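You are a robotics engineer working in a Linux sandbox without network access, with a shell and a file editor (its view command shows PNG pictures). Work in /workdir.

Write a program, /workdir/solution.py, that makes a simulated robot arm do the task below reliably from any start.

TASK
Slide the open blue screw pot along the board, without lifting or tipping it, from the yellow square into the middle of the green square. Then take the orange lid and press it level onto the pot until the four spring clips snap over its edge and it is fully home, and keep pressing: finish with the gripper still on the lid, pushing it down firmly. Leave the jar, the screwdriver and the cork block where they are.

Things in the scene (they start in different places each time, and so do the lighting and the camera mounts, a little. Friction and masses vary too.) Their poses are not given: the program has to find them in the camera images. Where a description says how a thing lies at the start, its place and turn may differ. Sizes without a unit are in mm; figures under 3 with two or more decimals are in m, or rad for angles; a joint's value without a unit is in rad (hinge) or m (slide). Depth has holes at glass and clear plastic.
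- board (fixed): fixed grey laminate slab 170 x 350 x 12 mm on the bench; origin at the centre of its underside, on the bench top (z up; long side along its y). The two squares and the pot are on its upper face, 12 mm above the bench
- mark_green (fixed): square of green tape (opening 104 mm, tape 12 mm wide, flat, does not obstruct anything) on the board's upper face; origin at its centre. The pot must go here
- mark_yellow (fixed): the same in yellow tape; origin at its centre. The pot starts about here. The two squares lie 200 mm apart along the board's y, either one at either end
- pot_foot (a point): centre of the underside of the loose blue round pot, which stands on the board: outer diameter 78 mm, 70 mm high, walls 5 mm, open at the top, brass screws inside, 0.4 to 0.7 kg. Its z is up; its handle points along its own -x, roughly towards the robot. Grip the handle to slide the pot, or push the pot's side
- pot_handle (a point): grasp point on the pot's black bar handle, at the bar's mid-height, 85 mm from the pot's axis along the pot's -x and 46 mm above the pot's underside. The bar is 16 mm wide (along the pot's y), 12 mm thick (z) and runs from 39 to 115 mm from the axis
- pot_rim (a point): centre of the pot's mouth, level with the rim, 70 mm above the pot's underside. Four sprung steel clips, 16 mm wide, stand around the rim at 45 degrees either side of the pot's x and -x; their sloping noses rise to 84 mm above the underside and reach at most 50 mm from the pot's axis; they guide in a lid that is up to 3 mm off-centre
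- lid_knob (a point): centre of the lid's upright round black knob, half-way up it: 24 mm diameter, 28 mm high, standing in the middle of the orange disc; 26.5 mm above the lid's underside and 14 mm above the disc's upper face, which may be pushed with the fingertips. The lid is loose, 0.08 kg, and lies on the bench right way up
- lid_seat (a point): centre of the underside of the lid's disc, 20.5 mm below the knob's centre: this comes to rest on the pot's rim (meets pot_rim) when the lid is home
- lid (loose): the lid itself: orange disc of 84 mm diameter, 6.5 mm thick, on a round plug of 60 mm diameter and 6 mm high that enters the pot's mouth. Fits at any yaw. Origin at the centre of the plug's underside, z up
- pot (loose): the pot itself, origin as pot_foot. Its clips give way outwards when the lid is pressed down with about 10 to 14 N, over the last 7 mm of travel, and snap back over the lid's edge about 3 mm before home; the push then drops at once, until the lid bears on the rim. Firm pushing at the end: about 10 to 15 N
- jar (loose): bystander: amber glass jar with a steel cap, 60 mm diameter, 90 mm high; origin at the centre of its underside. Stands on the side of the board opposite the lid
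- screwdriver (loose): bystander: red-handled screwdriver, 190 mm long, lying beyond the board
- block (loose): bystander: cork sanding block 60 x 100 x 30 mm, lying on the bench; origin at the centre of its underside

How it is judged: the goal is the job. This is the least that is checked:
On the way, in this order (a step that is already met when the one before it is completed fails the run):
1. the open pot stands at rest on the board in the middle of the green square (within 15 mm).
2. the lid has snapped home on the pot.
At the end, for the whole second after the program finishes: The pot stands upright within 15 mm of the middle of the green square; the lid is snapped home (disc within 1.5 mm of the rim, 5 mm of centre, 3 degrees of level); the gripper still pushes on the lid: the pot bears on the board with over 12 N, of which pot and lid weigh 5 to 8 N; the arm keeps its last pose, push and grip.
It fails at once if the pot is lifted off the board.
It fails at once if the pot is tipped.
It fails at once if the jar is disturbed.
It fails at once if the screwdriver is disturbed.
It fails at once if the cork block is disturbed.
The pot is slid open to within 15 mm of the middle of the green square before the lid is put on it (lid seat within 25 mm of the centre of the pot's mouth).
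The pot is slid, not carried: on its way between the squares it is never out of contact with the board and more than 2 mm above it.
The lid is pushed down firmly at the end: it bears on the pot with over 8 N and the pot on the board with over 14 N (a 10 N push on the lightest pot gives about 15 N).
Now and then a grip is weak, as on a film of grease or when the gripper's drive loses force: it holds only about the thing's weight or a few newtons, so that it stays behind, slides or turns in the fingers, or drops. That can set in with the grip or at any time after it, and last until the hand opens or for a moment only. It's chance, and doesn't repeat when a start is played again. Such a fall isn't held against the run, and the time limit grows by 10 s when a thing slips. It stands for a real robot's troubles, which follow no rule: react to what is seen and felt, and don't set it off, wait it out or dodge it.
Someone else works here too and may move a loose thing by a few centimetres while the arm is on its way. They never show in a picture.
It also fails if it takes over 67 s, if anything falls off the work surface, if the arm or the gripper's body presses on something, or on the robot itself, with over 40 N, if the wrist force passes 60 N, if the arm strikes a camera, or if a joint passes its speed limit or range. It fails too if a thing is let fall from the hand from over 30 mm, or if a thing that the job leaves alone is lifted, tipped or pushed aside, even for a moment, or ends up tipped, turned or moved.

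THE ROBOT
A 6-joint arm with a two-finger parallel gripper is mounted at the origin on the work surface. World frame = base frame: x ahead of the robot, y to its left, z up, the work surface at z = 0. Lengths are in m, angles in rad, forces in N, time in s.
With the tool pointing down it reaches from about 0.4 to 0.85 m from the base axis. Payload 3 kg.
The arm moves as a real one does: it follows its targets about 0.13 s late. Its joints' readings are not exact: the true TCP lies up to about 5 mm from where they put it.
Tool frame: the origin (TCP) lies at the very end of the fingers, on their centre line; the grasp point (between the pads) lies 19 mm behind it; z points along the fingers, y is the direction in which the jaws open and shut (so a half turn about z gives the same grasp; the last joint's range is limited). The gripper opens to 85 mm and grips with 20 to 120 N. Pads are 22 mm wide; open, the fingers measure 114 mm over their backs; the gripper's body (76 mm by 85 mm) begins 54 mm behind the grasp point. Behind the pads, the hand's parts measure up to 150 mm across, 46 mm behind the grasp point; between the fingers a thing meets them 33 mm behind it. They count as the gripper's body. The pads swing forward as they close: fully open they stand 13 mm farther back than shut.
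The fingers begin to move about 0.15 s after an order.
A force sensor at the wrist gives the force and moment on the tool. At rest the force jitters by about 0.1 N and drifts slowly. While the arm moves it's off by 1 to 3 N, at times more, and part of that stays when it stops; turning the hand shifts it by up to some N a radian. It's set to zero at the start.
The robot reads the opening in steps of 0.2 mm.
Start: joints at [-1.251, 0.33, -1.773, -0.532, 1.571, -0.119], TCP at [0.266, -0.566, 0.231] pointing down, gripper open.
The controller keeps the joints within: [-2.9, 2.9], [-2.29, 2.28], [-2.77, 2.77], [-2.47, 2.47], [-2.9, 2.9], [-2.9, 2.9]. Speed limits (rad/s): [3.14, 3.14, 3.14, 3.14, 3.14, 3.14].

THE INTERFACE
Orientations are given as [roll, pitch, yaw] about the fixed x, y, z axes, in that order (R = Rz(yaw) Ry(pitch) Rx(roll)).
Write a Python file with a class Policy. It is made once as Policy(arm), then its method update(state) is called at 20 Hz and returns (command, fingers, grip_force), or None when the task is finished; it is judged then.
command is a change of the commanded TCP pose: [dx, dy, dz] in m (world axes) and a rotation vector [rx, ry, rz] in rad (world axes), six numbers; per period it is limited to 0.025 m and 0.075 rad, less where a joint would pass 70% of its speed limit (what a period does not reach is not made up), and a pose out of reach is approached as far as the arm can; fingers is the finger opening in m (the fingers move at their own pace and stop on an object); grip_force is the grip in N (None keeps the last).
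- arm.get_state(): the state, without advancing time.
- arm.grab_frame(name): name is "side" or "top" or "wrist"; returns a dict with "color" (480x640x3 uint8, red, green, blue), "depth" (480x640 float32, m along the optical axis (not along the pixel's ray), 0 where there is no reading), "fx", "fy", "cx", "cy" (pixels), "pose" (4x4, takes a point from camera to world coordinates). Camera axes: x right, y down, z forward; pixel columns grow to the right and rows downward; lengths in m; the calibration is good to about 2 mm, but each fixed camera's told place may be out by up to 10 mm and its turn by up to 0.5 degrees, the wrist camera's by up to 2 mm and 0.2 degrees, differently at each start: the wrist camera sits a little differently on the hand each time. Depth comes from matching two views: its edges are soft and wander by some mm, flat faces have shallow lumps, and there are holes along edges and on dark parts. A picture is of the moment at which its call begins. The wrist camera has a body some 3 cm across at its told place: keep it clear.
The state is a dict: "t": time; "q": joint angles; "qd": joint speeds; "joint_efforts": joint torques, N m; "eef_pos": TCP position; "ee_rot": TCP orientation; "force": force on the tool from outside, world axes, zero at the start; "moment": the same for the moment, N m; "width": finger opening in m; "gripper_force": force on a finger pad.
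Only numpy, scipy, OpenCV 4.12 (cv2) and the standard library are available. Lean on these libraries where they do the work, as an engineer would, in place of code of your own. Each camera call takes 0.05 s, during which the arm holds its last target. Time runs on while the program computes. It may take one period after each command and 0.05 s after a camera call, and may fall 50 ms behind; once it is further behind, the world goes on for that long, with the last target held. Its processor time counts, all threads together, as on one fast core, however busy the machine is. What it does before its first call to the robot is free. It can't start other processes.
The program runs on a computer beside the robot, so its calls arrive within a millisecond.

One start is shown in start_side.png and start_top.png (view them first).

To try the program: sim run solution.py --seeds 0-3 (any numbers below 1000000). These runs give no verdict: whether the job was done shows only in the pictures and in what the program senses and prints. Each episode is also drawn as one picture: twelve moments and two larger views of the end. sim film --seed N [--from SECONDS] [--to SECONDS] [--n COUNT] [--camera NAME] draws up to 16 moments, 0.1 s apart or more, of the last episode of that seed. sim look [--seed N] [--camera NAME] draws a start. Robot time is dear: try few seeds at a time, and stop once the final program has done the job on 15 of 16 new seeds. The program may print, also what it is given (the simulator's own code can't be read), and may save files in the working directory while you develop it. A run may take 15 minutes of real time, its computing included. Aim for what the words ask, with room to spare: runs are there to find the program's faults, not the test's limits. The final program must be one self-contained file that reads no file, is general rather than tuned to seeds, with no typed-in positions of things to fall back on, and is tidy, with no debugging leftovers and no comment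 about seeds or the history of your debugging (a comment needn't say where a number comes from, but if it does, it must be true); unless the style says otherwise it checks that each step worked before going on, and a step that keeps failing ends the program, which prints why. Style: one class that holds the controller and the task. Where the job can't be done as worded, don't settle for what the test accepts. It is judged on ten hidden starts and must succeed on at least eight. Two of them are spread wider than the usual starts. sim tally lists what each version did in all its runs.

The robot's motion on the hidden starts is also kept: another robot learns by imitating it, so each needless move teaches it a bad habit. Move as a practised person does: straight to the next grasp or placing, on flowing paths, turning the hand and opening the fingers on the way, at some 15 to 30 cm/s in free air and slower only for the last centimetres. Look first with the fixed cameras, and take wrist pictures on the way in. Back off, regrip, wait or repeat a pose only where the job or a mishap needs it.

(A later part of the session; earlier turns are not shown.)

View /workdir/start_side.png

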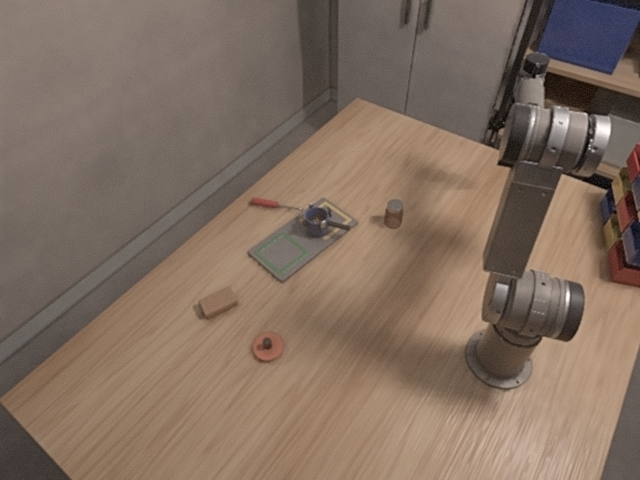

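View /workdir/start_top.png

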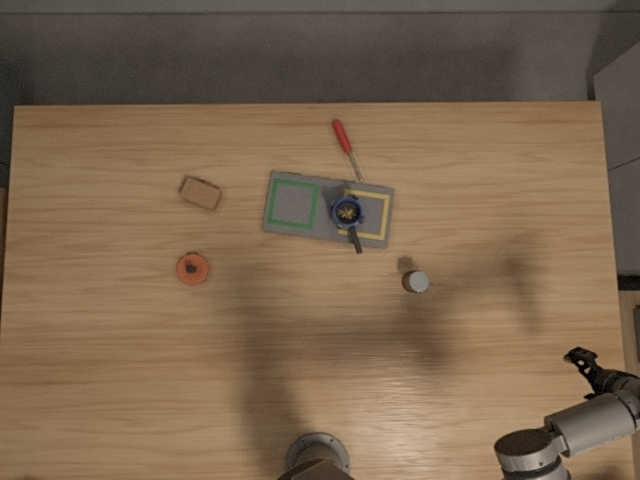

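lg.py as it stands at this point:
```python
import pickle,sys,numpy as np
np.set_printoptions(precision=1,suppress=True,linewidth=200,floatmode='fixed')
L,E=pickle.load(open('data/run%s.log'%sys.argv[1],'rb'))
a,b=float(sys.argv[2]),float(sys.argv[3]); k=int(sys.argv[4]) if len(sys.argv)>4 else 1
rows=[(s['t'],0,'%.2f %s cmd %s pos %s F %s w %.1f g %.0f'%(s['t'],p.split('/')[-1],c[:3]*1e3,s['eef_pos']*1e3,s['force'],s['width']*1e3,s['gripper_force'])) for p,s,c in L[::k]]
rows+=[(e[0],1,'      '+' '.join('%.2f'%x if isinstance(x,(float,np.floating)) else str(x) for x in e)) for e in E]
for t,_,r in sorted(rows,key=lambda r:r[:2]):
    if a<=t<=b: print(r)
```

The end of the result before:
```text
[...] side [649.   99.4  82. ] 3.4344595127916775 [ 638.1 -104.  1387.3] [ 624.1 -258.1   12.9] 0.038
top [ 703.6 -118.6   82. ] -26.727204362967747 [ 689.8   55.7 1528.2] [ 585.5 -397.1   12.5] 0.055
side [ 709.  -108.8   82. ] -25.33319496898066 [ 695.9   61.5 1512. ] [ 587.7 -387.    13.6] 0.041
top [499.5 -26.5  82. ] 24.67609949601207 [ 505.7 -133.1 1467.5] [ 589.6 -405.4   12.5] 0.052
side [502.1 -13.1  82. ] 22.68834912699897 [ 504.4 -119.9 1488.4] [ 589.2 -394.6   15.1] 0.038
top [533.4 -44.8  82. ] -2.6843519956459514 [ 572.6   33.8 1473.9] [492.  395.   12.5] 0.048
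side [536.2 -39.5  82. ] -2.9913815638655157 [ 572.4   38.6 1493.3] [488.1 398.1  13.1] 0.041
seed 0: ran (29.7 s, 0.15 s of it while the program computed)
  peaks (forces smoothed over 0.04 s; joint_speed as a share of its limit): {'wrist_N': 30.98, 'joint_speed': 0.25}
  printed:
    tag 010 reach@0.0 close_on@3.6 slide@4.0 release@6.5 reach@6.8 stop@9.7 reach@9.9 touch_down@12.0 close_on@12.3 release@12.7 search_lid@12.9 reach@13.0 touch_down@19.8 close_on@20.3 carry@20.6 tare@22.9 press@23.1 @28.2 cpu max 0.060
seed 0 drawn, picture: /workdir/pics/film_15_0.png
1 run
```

```bash
cd /workdir; python3 lg.py 010 2.4 14 1
```

```bash
cd /workdir; python3 lg.py 010 19 29 1
```

View /workdir/pics/film_15_0.png

```text
2.40 reach cmd [518.6 -44.4 135.5] pos [493.1 -91.4 144.9] F [-4.4 -2.1 -0.5] w 47.9 g 0
2.45 reach cmd [524.4 -32.4 133.3] pos [498.5 -80.7 143.0] F [-4.7 -1.9 -0.2] w 47.9 g 0
2.50 reach cmd [534.7 -10.7 129.1] pos [505.2 -67.5 140.7] F [-4.6 -2.0 -0.2] w 47.9 g 0
      2.50 pot [619.7  37.8  79.2] 15.35 [ 591.7 -150.8 1370.4] rim 82.07
2.60 reach cmd [537.4  -1.7 126.4] pos [516.5 -43.9 136.3] F [-5.0 -3.1 -0.0] w 47.9 g 0
2.65 reach cmd [537.9   5.6 122.5] pos [521.7 -33.3 134.4] F [-3.8 -2.5  0.3] w 47.9 g 0
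2.70 reach cmd [537.3  13.9 111.3] pos [527.2 -21.4 132.0] F [-3.7 -1.0 -0.5] w 47.9 g 0
      2.70 pot [619.3  37.7  79.2] 15.09 [ 591.8 -151.1 1369.6] rim 82.05
2.80 reach cmd [537.6  15.1 104.2] pos [533.1  -3.1 126.4] F [-3.6 -1.9 -0.1] w 47.9 g 0
2.85 reach cmd [537.7  15.3  96.0] pos [534.7   3.0 122.5] F [-5.0 -2.4  0.2] w 47.9 g 0
2.90 reach cmd [537.7  15.3  77.3] pos [536.7   7.9 117.4] F [-4.0 -2.1  0.6] w 47.9 g 0
      2.90 pot [618.8  37.8  79.2] 15.13 [ 591.7 -151.2 1369.6] rim 82.04
3.00 reach cmd [537.7  15.3  68.1] pos [540.0  12.5 106.7] F [-4.8 -3.2  1.4] w 47.9 g 0
3.05 reach cmd [537.7  15.3  59.6] pos [540.6  13.3  99.3] F [-4.3 -2.9  1.7] w 47.9 g 0
3.10 reach cmd [537.7  15.3  47.1] pos [540.9  13.7  89.3] F [-3.7 -1.5  0.3] w 47.9 g 0
      3.10 pot [619.0  37.8  79.4] 14.97 [ 591.6 -151.3 1369.8] rim 82.04
3.20 reach cmd [537.7  15.3  43.4] pos [540.5  13.9  71.7] F [-4.9 -2.9 -0.2] w 47.9 g 0
3.25 reach cmd [537.7  15.3  41.3] pos [540.6  14.0  64.8] F [-4.2 -2.7  0.3] w 47.9 g 0
3.30 reach cmd [537.7  15.3  40.2] pos [540.7  14.0  57.9] F [-4.2 -2.7 -0.9] w 47.9 g 0
      3.30 pot [619.5  37.7  79.7] 15.02 [ 591.6 -151.3 1369.6] rim 82.09
3.40 reach cmd [537.7  15.3  40.2] pos [540.3  14.0  48.8] F [-4.6 -2.7 -0.2] w 47.9 g 0
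3.45 reach cmd [537.7  15.3  40.2] pos [539.9  14.0  46.2] F [-4.6 -2.4 -0.1] w 47.9 g 0
3.50 reach cmd [537.7  15.3  40.2] pos [539.5  14.1  44.5] F [-4.3 -2.1 -0.5] w 47.9 g 0
      3.50 pot [619.9  37.7  79.8] 15.14 [ 591.6 -151.3 1369.6] rim 82.10
3.60 close_on cmd [537.7  15.3  40.2] pos [538.9  14.5  42.6] F [-4.8 -2.2 -0.4] w 47.9 g 0
3.65 close_on cmd [537.7  15.3  40.2] pos [538.7  14.8  42.1] F [-4.6 -2.3 -0.2] w 47.9 g 0
3.70 close_on cmd [537.7  15.3  40.2] pos [538.5  14.9  41.8] F [-4.5 -2.4 -0.1] w 47.9 g 0
3.75 close_on cmd [537.7  15.3  40.2] pos [538.3  15.1  41.6] F [-4.4 -2.4 -0.4] w 47.9 g 0
3.80 close_on cmd [537.7  15.3  40.2] pos [538.2  15.2  41.3] F [-4.4 -2.5 -0.2] w 42.0 g 0
3.85 close_on cmd [537.7  15.3  40.2] pos [538.1  15.2  41.2] F [-4.4 -2.4 -0.2] w 34.8 g 0
3.90 close_on cmd [537.7  15.3  40.2] pos [538.0  15.2  41.1] F [-4.4 -2.7 -0.3] w 27.3 g 0
3.95 close_on cmd [537.7  15.3  40.2] pos [538.0  15.2  41.0] F [-4.4 -2.4 -0.2] w 19.7 g 0
4.00 close_on cmd [537.7  15.3  40.2] pos [538.0  15.2  41.0] F [-3.6 -2.4  3.3] w 15.3 g 38
4.05 slide cmd [537.7  15.3  40.2] pos [538.0  15.2  41.0] F [-3.7 -2.6  2.8] w 15.3 g 38
      4.05 pot [620.0  37.7  79.7] 14.55 [ 591.6 -151.3 1369.6] rim 82.16
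4.15 slide cmd [537.7  14.9  40.2] pos [538.0  15.2  41.0] F [-4.0 -2.2  3.2] w 15.3 g 38
4.20 slide cmd [537.5  13.9  40.2] pos [538.0  15.2  41.0] F [-3.8 -2.4  3.2] w 15.3 g 38
4.25 slide cmd [536.8   9.4  40.2] pos [538.0  15.2  41.0] F [-3.7 -2.4  3.1] w 15.3 g 38
      4.25 pot [619.9  37.7  79.9] 14.61 [ 591.6 -151.4 1369.7] rim 82.05
4.35 slide cmd [536.3   5.8  40.2] pos [538.0  15.2  41.0] F [-3.8 -3.5  2.1] w 15.3 g 38
4.40 slide cmd [535.6   1.3  40.2] pos [537.7  15.2  41.0] F [-3.1 -2.2  2.7] w 15.3 g 38
4.45 slide cmd [534.1  -9.1  40.2] pos [537.1  13.8  40.7] F [-3.9  1.7  4.8] w 15.3 g 38
      4.45 pot [618.7  37.2  79.7] 15.38 [ 591.6 -151.4 1369.9] rim 82.28
4.55 slide cmd [533.3 -14.6  40.2] pos [536.2   7.7  40.4] F [-3.3  1.8  8.1] w 15.3 g 39
4.60 slide cmd [532.5 -20.0  40.2] pos [535.6   3.6  40.1] F [-3.5  2.3  9.9] w 15.3 g 39
4.65 slide cmd [530.8 -30.9  40.2] pos [534.9  -2.0  39.9] F [-3.4  1.4 11.6] w 15.3 g 39
      4.65 pot [616.1  21.3  79.6] 15.28 [ 591.6 -151.4 1370.2] rim 82.73
4.75 slide cmd [530.0 -36.3  40.2] pos [533.4 -12.1  39.4] F [-3.7  1.0 12.5] w 15.3 g 39
4.80 slide cmd [529.2 -41.8  40.2] pos [532.5 -17.0  39.0] F [-3.9  1.9 11.3] w 15.3 g 39
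4.85 slide cmd [527.6 -52.7  40.2] pos [531.5 -23.2  38.7] F [-3.7  0.4 11.7] w 15.3 g 39
      4.85 pot [612.3   0.1  79.8] 15.45 [ 591.6 -151.4 1370.2] rim 83.04
4.95 slide cmd [526.8 -58.1  40.2] pos [529.8 -33.7  38.2] F [-3.2  1.8 11.8] w 15.3 g 39
5.00 slide cmd [526.0 -63.5  40.2] pos [528.9 -38.7  38.0] F [-3.4  1.6 12.0] w 15.3 g 39
5.05 slide cmd [524.4 -74.4  40.2] pos [528.0 -44.8  37.9] F [-3.9  1.0 12.3] w 15.3 g 39
      5.05 pot [608.7 -21.7  79.8] 15.72 [ 591.7 -151.4 1369.9] rim 83.38
5.15 slide cmd [523.6 -79.9  40.2] pos [526.3 -55.4  37.6] F [-4.5  1.2 11.1] w 15.3 g 39
5.20 slide cmd [522.8 -85.3  40.2] pos [525.6 -60.4  37.5] F [-3.7  1.3 11.6] w 15.3 g 39
5.25 slide cmd [521.1 -96.2  40.2] pos [524.8 -66.5  37.5] F [-3.7  0.1 12.8] w 15.3 g 40
      5.25 pot [605.3 -43.4  79.9] 15.33 [ 591.7 -151.4 1369.6] rim 83.44
5.35 slide cmd [ 520.3 -101.6   40.2] pos [523.3 -77.1  37.5] F [-3.3  2.0 13.0] w 15.3 g 40
5.40 slide cmd [ 519.5 -107.1   40.2] pos [522.5 -82.1  37.4] F [-3.9  2.5 11.5] w 15.3 g 40
5.45 slide cmd [ 517.9 -117.9   40.2] pos [521.5 -88.2  37.4] F [-3.8  1.1 12.6] w 15.3 g 40
      5.45 pot [602.1 -65.1  79.9] 15.50 [ 591.8 -151.4 1369.8] rim 83.41
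5.55 slide cmd [ 517.1 -123.4   40.2] pos [519.6 -98.6  37.5] F [-3.3  1.7 13.1] w 15.3 g 40
5.60 slide cmd [ 516.3 -128.8   40.2] pos [ 518.7 -103.6   37.5] F [-3.5  1.8 12.4] w 15.3 g 39
5.65 slide cmd [ 514.7 -139.7   40.2] pos [ 517.4 -109.5   37.5] F [-3.9  1.3 12.8] w 15.3 g 40
      5.65 pot [598.0 -86.5  79.9] 15.18 [ 591.9 -151.4 1370.4] rim 83.42
5.75 slide cmd [ 513.9 -145.1   40.2] pos [ 515.2 -119.8   37.5] F [-3.0  1.2 12.4] w 15.3 g 40
5.80 slide cmd [ 513.1 -150.6   40.2] pos [ 514.0 -124.7   37.5] F [-3.1  1.8 12.3] w 15.3 g 39
5.85 slide cmd [ 511.5 -160.9   40.2] pos [ 513.3 -130.9   37.9] F [-3.6  0.3  8.6] w 15.3 g 39
      5.85 pot [ 594.0 -107.7   79.9] 15.49 [ 591.9 -151.4 1371.2] rim 83.29
5.95 slide cmd [ 510.9 -165.2   40.2] pos [ 511.8 -141.6   38.5] F [-3.3 -0.4  5.1] w 15.3 g 39
6.00 slide cmd [ 510.4 -168.6   40.2] pos [ 511.1 -146.4   38.7] F [-3.5  0.9  4.1] w 15.3 g 38
6.05 slide cmd [ 509.8 -172.7   40.2] pos [ 510.5 -152.5   38.9] F [-4.3 -1.1  1.7] w 15.3 g 38
      6.05 pot [ 591.6 -129.4   79.9] 15.37 [ 591.9 -151.4 1371.6] rim 82.94
6.15 slide cmd [ 509.7 -173.5   40.2] pos [ 509.6 -162.7   39.6] F [-4.3 -2.6 -3.1] w 15.3 g 37
6.20 slide cmd [ 509.6 -173.8   40.2] pos [ 509.3 -166.2   39.9] F [-4.5 -2.6 -4.9] w 15.3 g 37
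6.25 slide cmd [ 509.6 -173.8   40.2] pos [ 509.1 -169.2   40.2] F [-4.9 -3.3 -5.7] w 15.3 g 37
      6.25 pot [ 590.9 -146.5   79.8] 14.77 [ 591.9 -151.4 1371.9] rim 82.60
6.35 slide cmd [ 509.6 -173.8   40.2] pos [ 509.2 -172.5   40.7] F [-4.5 -2.7 -5.7] w 15.3 g 37
6.40 slide cmd [ 509.6 -173.8   40.2] pos [ 509.3 -173.2   40.8] F [-4.5 -2.6 -6.1] w 15.3 g 37
6.45 slide cmd [ 509.6 -173.8   40.2] pos [ 509.4 -173.5   40.9] F [-4.5 -2.4 -6.1] w 15.3 g 37
      6.45 pot [ 591.2 -151.0   79.8] 14.73 [ 591.9 -151.4 1372.1] rim 83.46
6.55 release cmd [ 509.6 -173.8   40.2] pos [ 509.6 -173.8   40.9] F [-4.3 -2.7 -5.8] w 15.3 g 37
6.60 release cmd [ 509.6 -173.8   40.2] pos [ 509.5 -173.8   40.7] F [-4.5 -2.5 -6.2] w 15.3 g 37
6.65 release cmd [ 509.6 -173.8   40.2] pos [ 509.5 -173.9   40.6] F [-4.5 -2.4 -6.1] w 15.3 g 37
6.70 release cmd [ 509.6 -173.8   40.2] pos [ 509.6 -173.9   40.6] F [-4.4 -2.3 -6.0] w 15.3 g 37
6.75 release cmd [ 509.6 -173.8   40.2] pos [ 509.9 -174.1   40.8] F [-4.2 -2.3  0.3] w 21.2 g 0
6.80 release cmd [ 509.6 -173.8   40.2] pos [ 510.0 -174.1   40.9] F [-4.5 -2.3  0.3] w 28.5 g 0
6.85 reach cmd [ 509.6 -173.8   40.3] pos [ 510.0 -174.1   40.9] F [-4.3 -2.4  0.2] w 35.9 g 0
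      6.85 pot [ 592.2 -151.1   79.8] 15.59 [ 591.9 -151.4 1372.1] rim 82.16
6.95 reach cmd [ 509.6 -173.8   41.0] pos [ 510.0 -174.1   40.9] F [-4.6 -2.2  0.1] w 47.8 g 0
7.00 reach cmd [ 509.6 -173.8   42.9] pos [ 510.0 -174.2   40.9] F [-4.5 -2.0 -0.0] w 47.9 g 0
7.05 reach cmd [ 509.4 -173.5   51.3] pos [ 509.9 -174.1   40.8] F [-4.3 -2.7  0.6] w 47.9 g 0
      7.05 pot [ 592.2 -151.1   79.8] 15.57 [ 591.9 -151.4 1372.1] rim 82.17
      7.05 lid [ 492.8 -333.3   10.1] [ 0.4 -0.2] tool [-58.6 149.0  30.7] h 12.43
7.15 reach cmd [ 508.4 -171.6   57.6] pos [ 508.7 -173.5   39.5] F [-4.9 -2.1 -1.5] w 47.9 g 0
7.20 reach cmd [ 506.6 -168.1   65.0] pos [ 508.6 -173.4   41.8] F [-4.7 -2.2 -1.3] w 47.9 g 0
7.25 reach cmd [ 503.8 -162.7   82.6] pos [ 509.0 -173.6   47.1] F [-4.8 -2.1 -1.5] w 47.9 g 0
      7.25 pot [ 592.2 -151.0   79.7] 15.55 [ 591.9 -151.4 1372.1] rim 82.17
      7.25 lid [ 493.4 -334.6   10.1] [ 0.4 -0.2] tool [-57.6 151.2  36.8] h 12.47
7.35 reach cmd [ 503.7 -162.7   92.1] pos [ 510.0 -174.1   60.7] F [-3.3 -2.8  0.0] w 47.9 g 0
7.40 reach cmd [ 503.8 -164.0  100.8] pos [ 508.5 -173.1   67.7] F [-4.8 -2.4 -0.4] w 47.9 g 0
7.45 reach cmd [ 503.7 -171.6  114.2] pos [ 507.2 -171.5   77.2] F [-4.9 -1.1 -0.0] w 47.9 g 0
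      7.45 pot [ 591.6 -150.9   79.5] 15.44 [ 591.9 -151.4 1372.1] rim 82.10
      7.45 lid [ 493.2 -335.4    9.8] [ 0.5 -0.2] tool [-56.7 154.4  67.6] h 12.46
7.55 reach cmd [ 503.3 -178.4  118.3] pos [ 505.2 -170.0   93.7] F [-3.9 -2.3  0.3] w 47.9 g 0
7.60 reach cmd [ 502.7 -187.5  120.9] pos [ 503.6 -169.2   99.2] F [-5.2 -1.6 -1.0] w 47.9 g 0
7.65 reach cmd [ 501.2 -211.1  122.4] pos [ 502.9 -171.3  105.6] F [-5.1 -1.5  0.1] w 47.9 g 0
      7.65 pot [ 591.3 -150.8   79.2] 15.43 [ 591.9 -151.4 1372.1] rim 82.14
      7.65 lid [ 492.9 -335.4    9.5] [ 0.4 -0.3] tool [-52.3 156.2  95.8] h 12.41
7.75 reach cmd [ 500.4 -224.5  122.4] pos [ 502.7 -181.7  115.2] F [-4.7 -0.1  0.7] w 47.9 g 0
7.80 reach cmd [ 499.5 -237.9  122.3] pos [ 502.3 -190.3  117.7] F [-3.7 -0.1  0.1] w 47.9 g 0
7.85 reach cmd [ 498.0 -262.3  120.0] pos [ 501.9 -203.0  120.6] F [-4.0 -1.8 -0.3] w 47.9 g 0
      7.85 lid [ 493.2 -335.5    9.5] [ 0.4 -0.4] tool [-43.5 125.6 111.1] h 12.44
7.95 reach cmd [ 497.0 -278.3  116.5] pos [ 501.2 -227.6  124.8] F [-4.9 -1.7  0.9] w 47.9 g 0
8.00 reach cmd [ 496.1 -291.5  111.5] pos [ 500.7 -239.0  124.8] F [-5.1 -1.2  0.4] w 47.9 g 0
8.05 reach cmd [ 494.9 -311.9   98.0] pos [ 500.0 -253.8  123.4] F [-4.7 -1.7 -0.3] w 47.9 g 0
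      8.05 lid [ 494.0 -335.4    9.7] [ 0.4 -0.4] tool [-27.8  76.5 113.9] h 12.45
8.15 reach cmd [ 494.2 -322.4   87.3] pos [ 497.6 -280.2  117.4] F [-5.4 -2.8  1.3] w 47.9 g 0
8.20 reach cmd [ 493.8 -328.3   77.4] pos [ 496.1 -290.3  111.4] F [-5.4 -1.3  0.9] w 47.9 g 0
8.25 reach cmd [ 493.5 -334.0   57.4] pos [ 495.2 -302.5  103.3] F [-4.0 -3.6  0.5] w 47.9 g 0
      8.25 nolid
8.35 reach cmd [ 493.4 -334.5   47.5] pos [ 493.5 -320.5   86.4] F [-5.6 -3.9  1.1] w 47.9 g 0
8.40 reach cmd [ 493.4 -334.6   38.3] pos [ 493.5 -326.0   77.8] F [-4.3 -3.5  1.9] w 47.9 g 0
8.45 reach cmd [ 493.4 -334.6   23.6] pos [ 493.3 -330.0   66.8] F [-5.3 -3.3  0.4] w 47.9 g 0
      8.45 nolid
8.55 reach cmd [ 493.4 -334.6   18.7] pos [ 492.5 -333.1   47.5] F [-4.7 -2.8 -0.5] w 47.9 g 0
8.60 reach cmd [ 493.4 -334.6   15.5] pos [ 492.8 -333.9   39.9] F [-4.1 -3.1  0.0] w 47.9 g 0
8.65 reach cmd [ 493.5 -334.6   13.2] pos [ 492.8 -334.2   31.8] F [-4.4 -3.9 -1.4] w 47.9 g 0
      8.65 lid [ 495.1 -336.9   11.9] [2.1 1.4] tool [ 1.5  3.3 19.9] h 13.59
8.75 reach cmd [ 493.8 -335.0   13.4] pos [ 492.6 -334.2   20.8] F [-4.1 -2.2 -0.6] w 47.9 g 0
8.80 reach cmd [ 494.3 -335.7   14.0] pos [ 492.9 -334.4   18.1] F [-4.1 -2.4 -0.4] w 47.9 g 0
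8.85 reach cmd [ 495.1 -336.8   14.8] pos [ 493.2 -334.7   16.4] F [-4.7 -2.2 -0.7] w 47.9 g 0
      8.85 lid [ 495.9 -336.4   12.5] [3.8 0.8] tool [2.1 2.4 3.8] h 14.17
8.95 reach cmd [ 495.3 -336.8   14.9] pos [ 494.0 -335.3   15.1] F [-5.0 -2.4 -0.1] w 47.9 g 0
9.00 reach cmd [ 495.4 -336.7   15.0] pos [ 494.6 -335.9   15.4] F [-4.7 -2.6 -0.1] w 47.9 g 0
9.05 reach cmd [ 495.9 -336.5   15.4] pos [ 495.8 -336.9   16.4] F [-5.0 -2.8 -0.2] w 47.9 g 0
      9.05 lid [ 495.5 -336.4   12.5] [3.8 0.2] tool [-0.2 -0.6  3.9] h 14.12
9.15 reach cmd [ 496.0 -336.4   15.5] pos [ 495.2 -338.8   15.7] F [-4.4 -2.2  0.2] w 47.9 g 0
9.20 reach cmd [ 496.1 -336.4   15.5] pos [ 493.9 -339.6   14.1] F [-4.7 -3.3  0.1] w 47.9 g 0
9.25 reach cmd [ 496.1 -336.4   15.5] pos [ 492.9 -339.6   12.4] F [-4.5 -2.5 -0.2] w 47.9 g 0
      9.25 lid [ 496.5 -336.9   12.7] [ 4.3 -1.3] tool [ 4.1 -1.6 -0.5] h 14.27
9.35 reach cmd [ 496.2 -336.5   15.6] pos [ 493.0 -339.3   12.2] F [-4.1 -2.5  0.0] w 47.9 g 0
9.40 reach cmd [ 496.4 -336.7   15.6] pos [ 493.4 -339.0   12.8] F [-4.4 -2.4  0.4] w 47.9 g 0
9.45 reach cmd [ 496.7 -337.0   15.7] pos [ 493.9 -338.6   13.4] F [-4.3 -2.1  0.3] w 47.9 g 0
      9.45 lid [ 496.8 -337.1   12.9] [ 4.4 -1.3] tool [ 3.2 -0.7  0.3] h 14.37
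9.55 reach cmd [ 496.7 -337.0   15.7] pos [ 494.3 -338.7   14.5] F [-4.4 -2.4  0.1] w 47.9 g 0
9.60 reach cmd [ 496.7 -337.0   15.7] pos [ 494.8 -338.5   15.0] F [-4.1 -3.0  0.9] w 47.9 g 0
9.65 stop cmd [ 496.7 -337.0   15.7] pos [ 495.8 -337.6   15.3] F [-4.0 -2.9  0.4] w 47.9 g 0
      9.65 lid [ 492.7 -308.1   16.1] [ 5.5 -3.5] tool [  4.7 -29.3  -0.2] h 17.39
9.75 stop cmd [ 496.7 -337.0   15.7] pos [ 496.8 -336.9   15.9] F [-4.6 -2.8  0.3] w 47.9 g 0
9.80 stop cmd [ 496.7 -337.0   15.7] pos [ 497.0 -336.7   16.0] F [-4.4 -2.4  0.2] w 47.9 g 0
9.85 stop cmd [ 496.7 -337.0   15.7] pos [ 497.1 -336.6   16.1] F [-4.3 -2.5  0.5] w 47.9 g 0
9.90 reach cmd [ 496.7 -337.2   16.8] pos [ 497.2 -336.5   16.1] F [-4.6 -2.4  0.2] w 47.9 g 0
      9.90 lid [ 496.1 -336.6   12.6] [ 3.3 -2.0] tool [-0.8  0.0  3.6] h 14.11
10.00 reach cmd [ 496.9 -339.0   18.9] pos [ 497.3 -336.3   16.2] F [-4.3 -2.6  0.2] w 47.9 g 0
10.05 reach cmd [ 497.4 -342.9   22.4] pos [ 497.3 -336.3   16.4] F [-4.6 -2.5 -0.1] w 47.9 g 0
10.10 reach cmd [ 498.6 -353.6   33.4] pos [ 497.4 -336.3   17.2] F [-4.6 -2.4  0.1] w 47.9 g 0
      10.10 lid [ 496.1 -338.0   12.9] [ 1.2 -5.5] tool [-1.4  1.4  4.3] h 14.41
10.20 reach cmd [ 498.8 -355.7   40.0] pos [ 498.7 -339.2   21.1] F [-4.3 -1.5 -0.5] w 47.9 g 0
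10.25 reach cmd [ 498.4 -353.8   46.6] pos [ 498.9 -342.8   24.5] F [-5.4 -1.4 -0.8] w 47.9 g 0
10.30 reach cmd [ 497.0 -343.7   56.8] pos [ 499.3 -347.8   30.5] F [-4.2 -3.4  0.3] w 47.9 g 0
      10.30 lid [ 495.2 -335.9   12.3] [ 2.9 -2.2] tool [  0.2 -12.0  18.5] h 13.88
10.40 reach cmd [ 496.4 -339.8   59.4] pos [ 499.2 -352.8   42.5] F [-4.5 -3.0  0.5] w 47.9 g 0
10.45 reach cmd [ 496.0 -337.8   60.5] pos [ 499.3 -351.6   48.2] F [-4.8 -2.5 -0.7] w 47.9 g 0
10.50 reach cmd [ 495.6 -336.5   60.4] pos [ 500.1 -348.8   54.9] F [-4.4 -2.9  1.3] w 47.9 g 0
      10.50 nolid
10.60 reach cmd [ 495.4 -336.1   60.4] pos [ 499.9 -344.4   63.0] F [-3.5 -2.3  1.3] w 47.9 g 0
10.65 reach cmd [ 495.4 -336.0   60.2] pos [ 498.4 -342.9   63.4] F [-4.4 -3.6  1.5] w 47.9 g 0
10.70 reach cmd [ 495.4 -336.0   56.9] pos [ 496.2 -341.2   62.2] F [-3.9 -2.8  0.9] w 47.9 g 0
      10.70 nolid
10.80 reach cmd [ 495.4 -336.0   52.8] pos [ 494.1 -338.8   60.5] F [-4.8 -2.5 -0.0] w 47.9 g 0
10.85 reach cmd [ 495.4 -336.0   47.1] pos [ 494.7 -338.6   61.0] F [-4.7 -2.5 -0.3] w 47.9 g 0
10.90 reach cmd [ 495.4 -336.0   33.4] pos [ 495.7 -338.8   61.4] F [-4.0 -2.5  1.9] w 47.9 g 0
      10.90 nolid
11.00 reach cmd [ 495.4 -336.0   26.9] pos [ 496.1 -338.2   54.9] F [-4.3 -2.4  0.6] w 47.9 g 0
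11.05 reach cmd [ 495.4 -336.0   21.6] pos [ 496.3 -337.9   49.3] F [-3.4 -2.2  1.2] w 47.9 g 0
11.10 reach cmd [ 495.4 -336.0   16.0] pos [ 496.2 -337.7   41.8] F [-4.3 -3.3 -0.2] w 47.9 g 0
      11.10 lid [ 495.4 -337.8   12.8] [-1.0  3.9] tool [ 0.1  1.3 29.0] h 14.52
11.20 reach cmd [ 495.4 -336.1   15.4] pos [ 495.9 -337.2   29.4] F [-5.0 -1.9 -0.5] w 47.9 g 0
11.25 reach cmd [ 495.4 -336.2   15.4] pos [ 495.8 -337.1   25.1] F [-4.5 -2.2 -0.0] w 47.9 g 0
11.30 reach cmd [ 495.4 -336.7   15.5] pos [ 495.9 -337.1   21.5] F [-4.7 -3.0  0.2] w 47.9 g 0
      11.30 lid [ 497.6 -338.8   12.9] [4.1 1.8] tool [1.6 2.5 8.5] h 14.49
11.40 reach cmd [ 495.5 -337.1   15.6] pos [ 495.7 -336.8   17.7] F [-4.3 -3.0  0.2] w 47.9 g 0
11.45 reach cmd [ 495.8 -337.5   15.7] pos [ 495.6 -336.9   17.0] F [-4.4 -2.8 -0.6] w 47.9 g 0
11.50 reach cmd [ 496.7 -338.2   15.8] pos [ 495.8 -337.3   16.9] F [-4.6 -2.5 -0.7] w 47.9 g 0
      11.50 lid [ 495.7 -339.7   12.4] [2.8 1.5] tool [-0.6  2.3  4.5] h 13.97
11.60 reach cmd [ 496.9 -338.6   15.8] pos [ 496.0 -337.8   16.8] F [-5.1 -2.2  0.0] w 47.9 g 0
11.65 reach cmd [ 496.7 -339.0   15.6] pos [ 495.9 -337.8   16.6] F [-5.0 -1.8 -0.8] w 47.9 g 0
11.70 reach cmd [ 495.9 -339.6   15.4] pos [ 495.4 -337.5   16.0] F [-5.0 -2.4  0.6] w 47.9 g 0
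      11.70 lid [ 495.8 -339.8   12.2] [2.6 1.3] tool [-0.1  2.2  3.9] h 13.84
11.80 reach cmd [ 495.9 -339.6   15.4] pos [ 494.2 -336.3   12.5] F [-4.2 -2.2  0.0] w 47.9 g 0
11.85 reach cmd [ 495.9 -339.6   15.4] pos [ 494.2 -336.5   11.9] F [-4.4 -2.6  0.3] w 47.9 g 0
11.90 reach cmd [ 495.9 -339.6   15.4] pos [ 494.4 -336.6   11.6] F [-4.2 -2.6 -0.0] w 47.9 g 0
      11.90 lid [ 495.9 -339.9   12.2] [2.6 1.3] tool [ 0.6  3.6 -0.6] h 13.74
12.00 touch_down cmd [ 495.9 -339.6   14.8] pos [ 495.0 -337.1   12.6] F [-4.2 -2.6  0.1] w 47.9 g 0
12.05 touch_down cmd [ 495.9 -339.6   14.2] pos [ 495.4 -337.5   13.3] F [-4.5 -2.4 -0.1] w 47.9 g 0
12.10 touch_down cmd [ 495.9 -339.6   13.6] pos [ 495.7 -337.7   13.8] F [-4.4 -2.6  0.1] w 47.9 g 0
12.15 touch_down cmd [ 495.9 -339.6   13.0] pos [ 495.9 -338.0   14.0] F [-4.2 -2.5  0.1] w 47.9 g 0
12.20 touch_down cmd [ 495.9 -339.6   12.4] pos [ 496.1 -338.1   14.2] F [-4.2 -2.5  0.2] w 42.0 g 0
12.25 touch_down cmd [ 495.9 -339.6   11.8] pos [ 496.4 -338.0   14.3] F [-4.2 -2.1  0.0] w 34.8 g 0
12.30 touch_down cmd [ 495.9 -339.6   11.2] pos [ 496.7 -338.0   14.4] F [-4.6 -2.3 -0.1] w 31.1 g 0
12.35 close_on cmd [ 495.9 -339.6   11.2] pos [ 496.9 -338.0   14.5] F [-4.3 -2.4 -0.0] w 30.9 g 0
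12.40 close_on cmd [ 495.9 -339.6   11.2] pos [ 496.9 -338.3   14.6] F [-4.7 -2.2  0.1] w 30.9 g 0
12.45 close_on cmd [ 495.9 -339.6   11.2] pos [ 496.8 -338.8   14.3] F [-4.8 -2.4  0.4] w 30.9 g 0
12.50 close_on cmd [ 495.9 -339.6   11.2] pos [ 496.7 -339.2   14.0] F [-4.3 -2.3  0.3] w 30.9 g 0
12.55 close_on cmd [ 495.9 -339.6   11.2] pos [ 496.5 -339.4   13.5] F [-4.1 -4.0  1.5] w 25.0 g 1
12.60 close_on cmd [ 495.9 -339.6   11.2] pos [ 496.9 -339.8   13.8] F [-4.6 -1.1  6.5] w 22.5 g 49
12.65 release cmd [ 495.9 -339.6   11.2] pos [ 496.9 -339.9   13.7] F [-5.9  0.3 11.0] w 22.5 g 49
      12.65 lid [ 494.8 -322.7   17.7] [13.2 -0.7] tool [  2.3 -17.0  -4.3] h 19.11
12.75 release cmd [ 495.9 -339.6   11.2] pos [ 496.9 -339.9   13.7] F [-6.1  0.3 11.0] w 22.5 g 49
12.80 release cmd [ 495.9 -339.6   11.2] pos [ 496.8 -339.9   13.5] F [-3.7 -1.9  4.9] w 22.5 g 49
12.85 release cmd [ 495.9 -339.6   11.2] pos [ 496.8 -339.9   13.4] F [-4.1 -2.1  2.9] w 23.1 g 25
12.90 release cmd [ 495.9 -339.6   11.2] pos [ 496.6 -339.8   13.1] F [-4.4 -2.2  0.2] w 29.0 g 0
12.95 search_lid cmd [ 495.9 -339.6   11.2] pos [ 496.4 -339.8   12.7] F [-4.5 -2.5  0.2] w 36.5 g 0
13.00 reach cmd [ 495.9 -339.6   12.2] pos [ 496.3 -339.8   12.4] F [-4.3 -2.6  0.1] w 43.9 g 0
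      13.00 lid [ 497.2 -339.7   12.8] [4.1 0.8] tool [ 0.8  0.2 -0.4] h 14.30
13.10 reach cmd [ 495.9 -340.1   14.2] pos [ 496.1 -339.7   12.0] F [-4.3 -2.3 -0.3] w 47.9 g 0
13.15 reach cmd [ 496.1 -341.1   17.8] pos [ 496.0 -339.8   12.0] F [-4.1 -2.4  0.1] w 47.9 g 0
13.20 reach cmd [ 496.5 -345.2   29.1] pos [ 496.0 -340.0   12.1] F [-4.4 -2.0 -0.1] w 47.9 g 0
      13.20 lid [ 496.2 -339.9   12.5] [ 3.6 -0.0] tool [ 0.2 -0.1 -0.4] h 14.01
13.30 reach cmd [ 496.8 -347.7   36.0] pos [ 497.1 -341.7   14.4] F [-3.2 -2.8 -1.0] w 47.9 g 0
13.35 reach cmd [ 497.1 -349.8   42.8] pos [ 497.2 -342.8   18.1] F [-3.6 -2.1 -0.9] w 47.9 g 0
13.40 reach cmd [ 497.5 -350.7   54.1] pos [ 497.6 -345.0   24.4] F [-4.0 -2.3 -0.4] w 47.9 g 0
      13.40 lid [ 496.0 -338.9   11.8] [ 1.6 -2.3] tool [ 0.3 -6.7 12.4] h 13.37
13.50 reach cmd [ 497.5 -349.3   57.6] pos [ 498.0 -349.5   36.8] F [-5.2 -3.1 -0.4] w 47.9 g 0
13.55 reach cmd [ 497.2 -347.1   59.5] pos [ 498.0 -350.6   42.5] F [-5.5 -1.7 -2.0] w 47.9 g 0
13.60 reach cmd [ 496.5 -342.2   60.0] pos [ 499.2 -352.0   50.6] F [-4.1 -3.3  1.0] w 47.9 g 0
      13.60 nolid
13.70 reach cmd [ 496.3 -340.5   59.9] pos [ 497.4 -350.2   57.3] F [-4.2 -2.6  0.1] w 47.9 g 0
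13.75 reach cmd [ 496.1 -339.5   59.8] pos [ 495.6 -348.6   58.1] F [-4.4 -2.3  0.6] w 47.9 g 0
13.80 reach cmd [ 496.1 -339.0   59.6] pos [ 493.6 -346.7   58.0] F [-5.1 -3.1  0.1] w 47.9 g 0
      13.80 nolid
13.90 reach cmd [ 496.1 -339.0   58.7] pos [ 492.4 -344.4   58.5] F [-4.9 -2.7  0.2] w 47.9 g 0
13.95 reach cmd [ 496.1 -339.0   56.3] pos [ 492.8 -343.3   58.7] F [-5.1 -2.4  0.3] w 47.9 g 0
14.00 reach cmd [ 496.1 -339.0   46.6] pos [ 493.3 -342.4   58.7] F [-4.5 -2.1  0.6] w 47.9 g 0
      14.00 nolid
```

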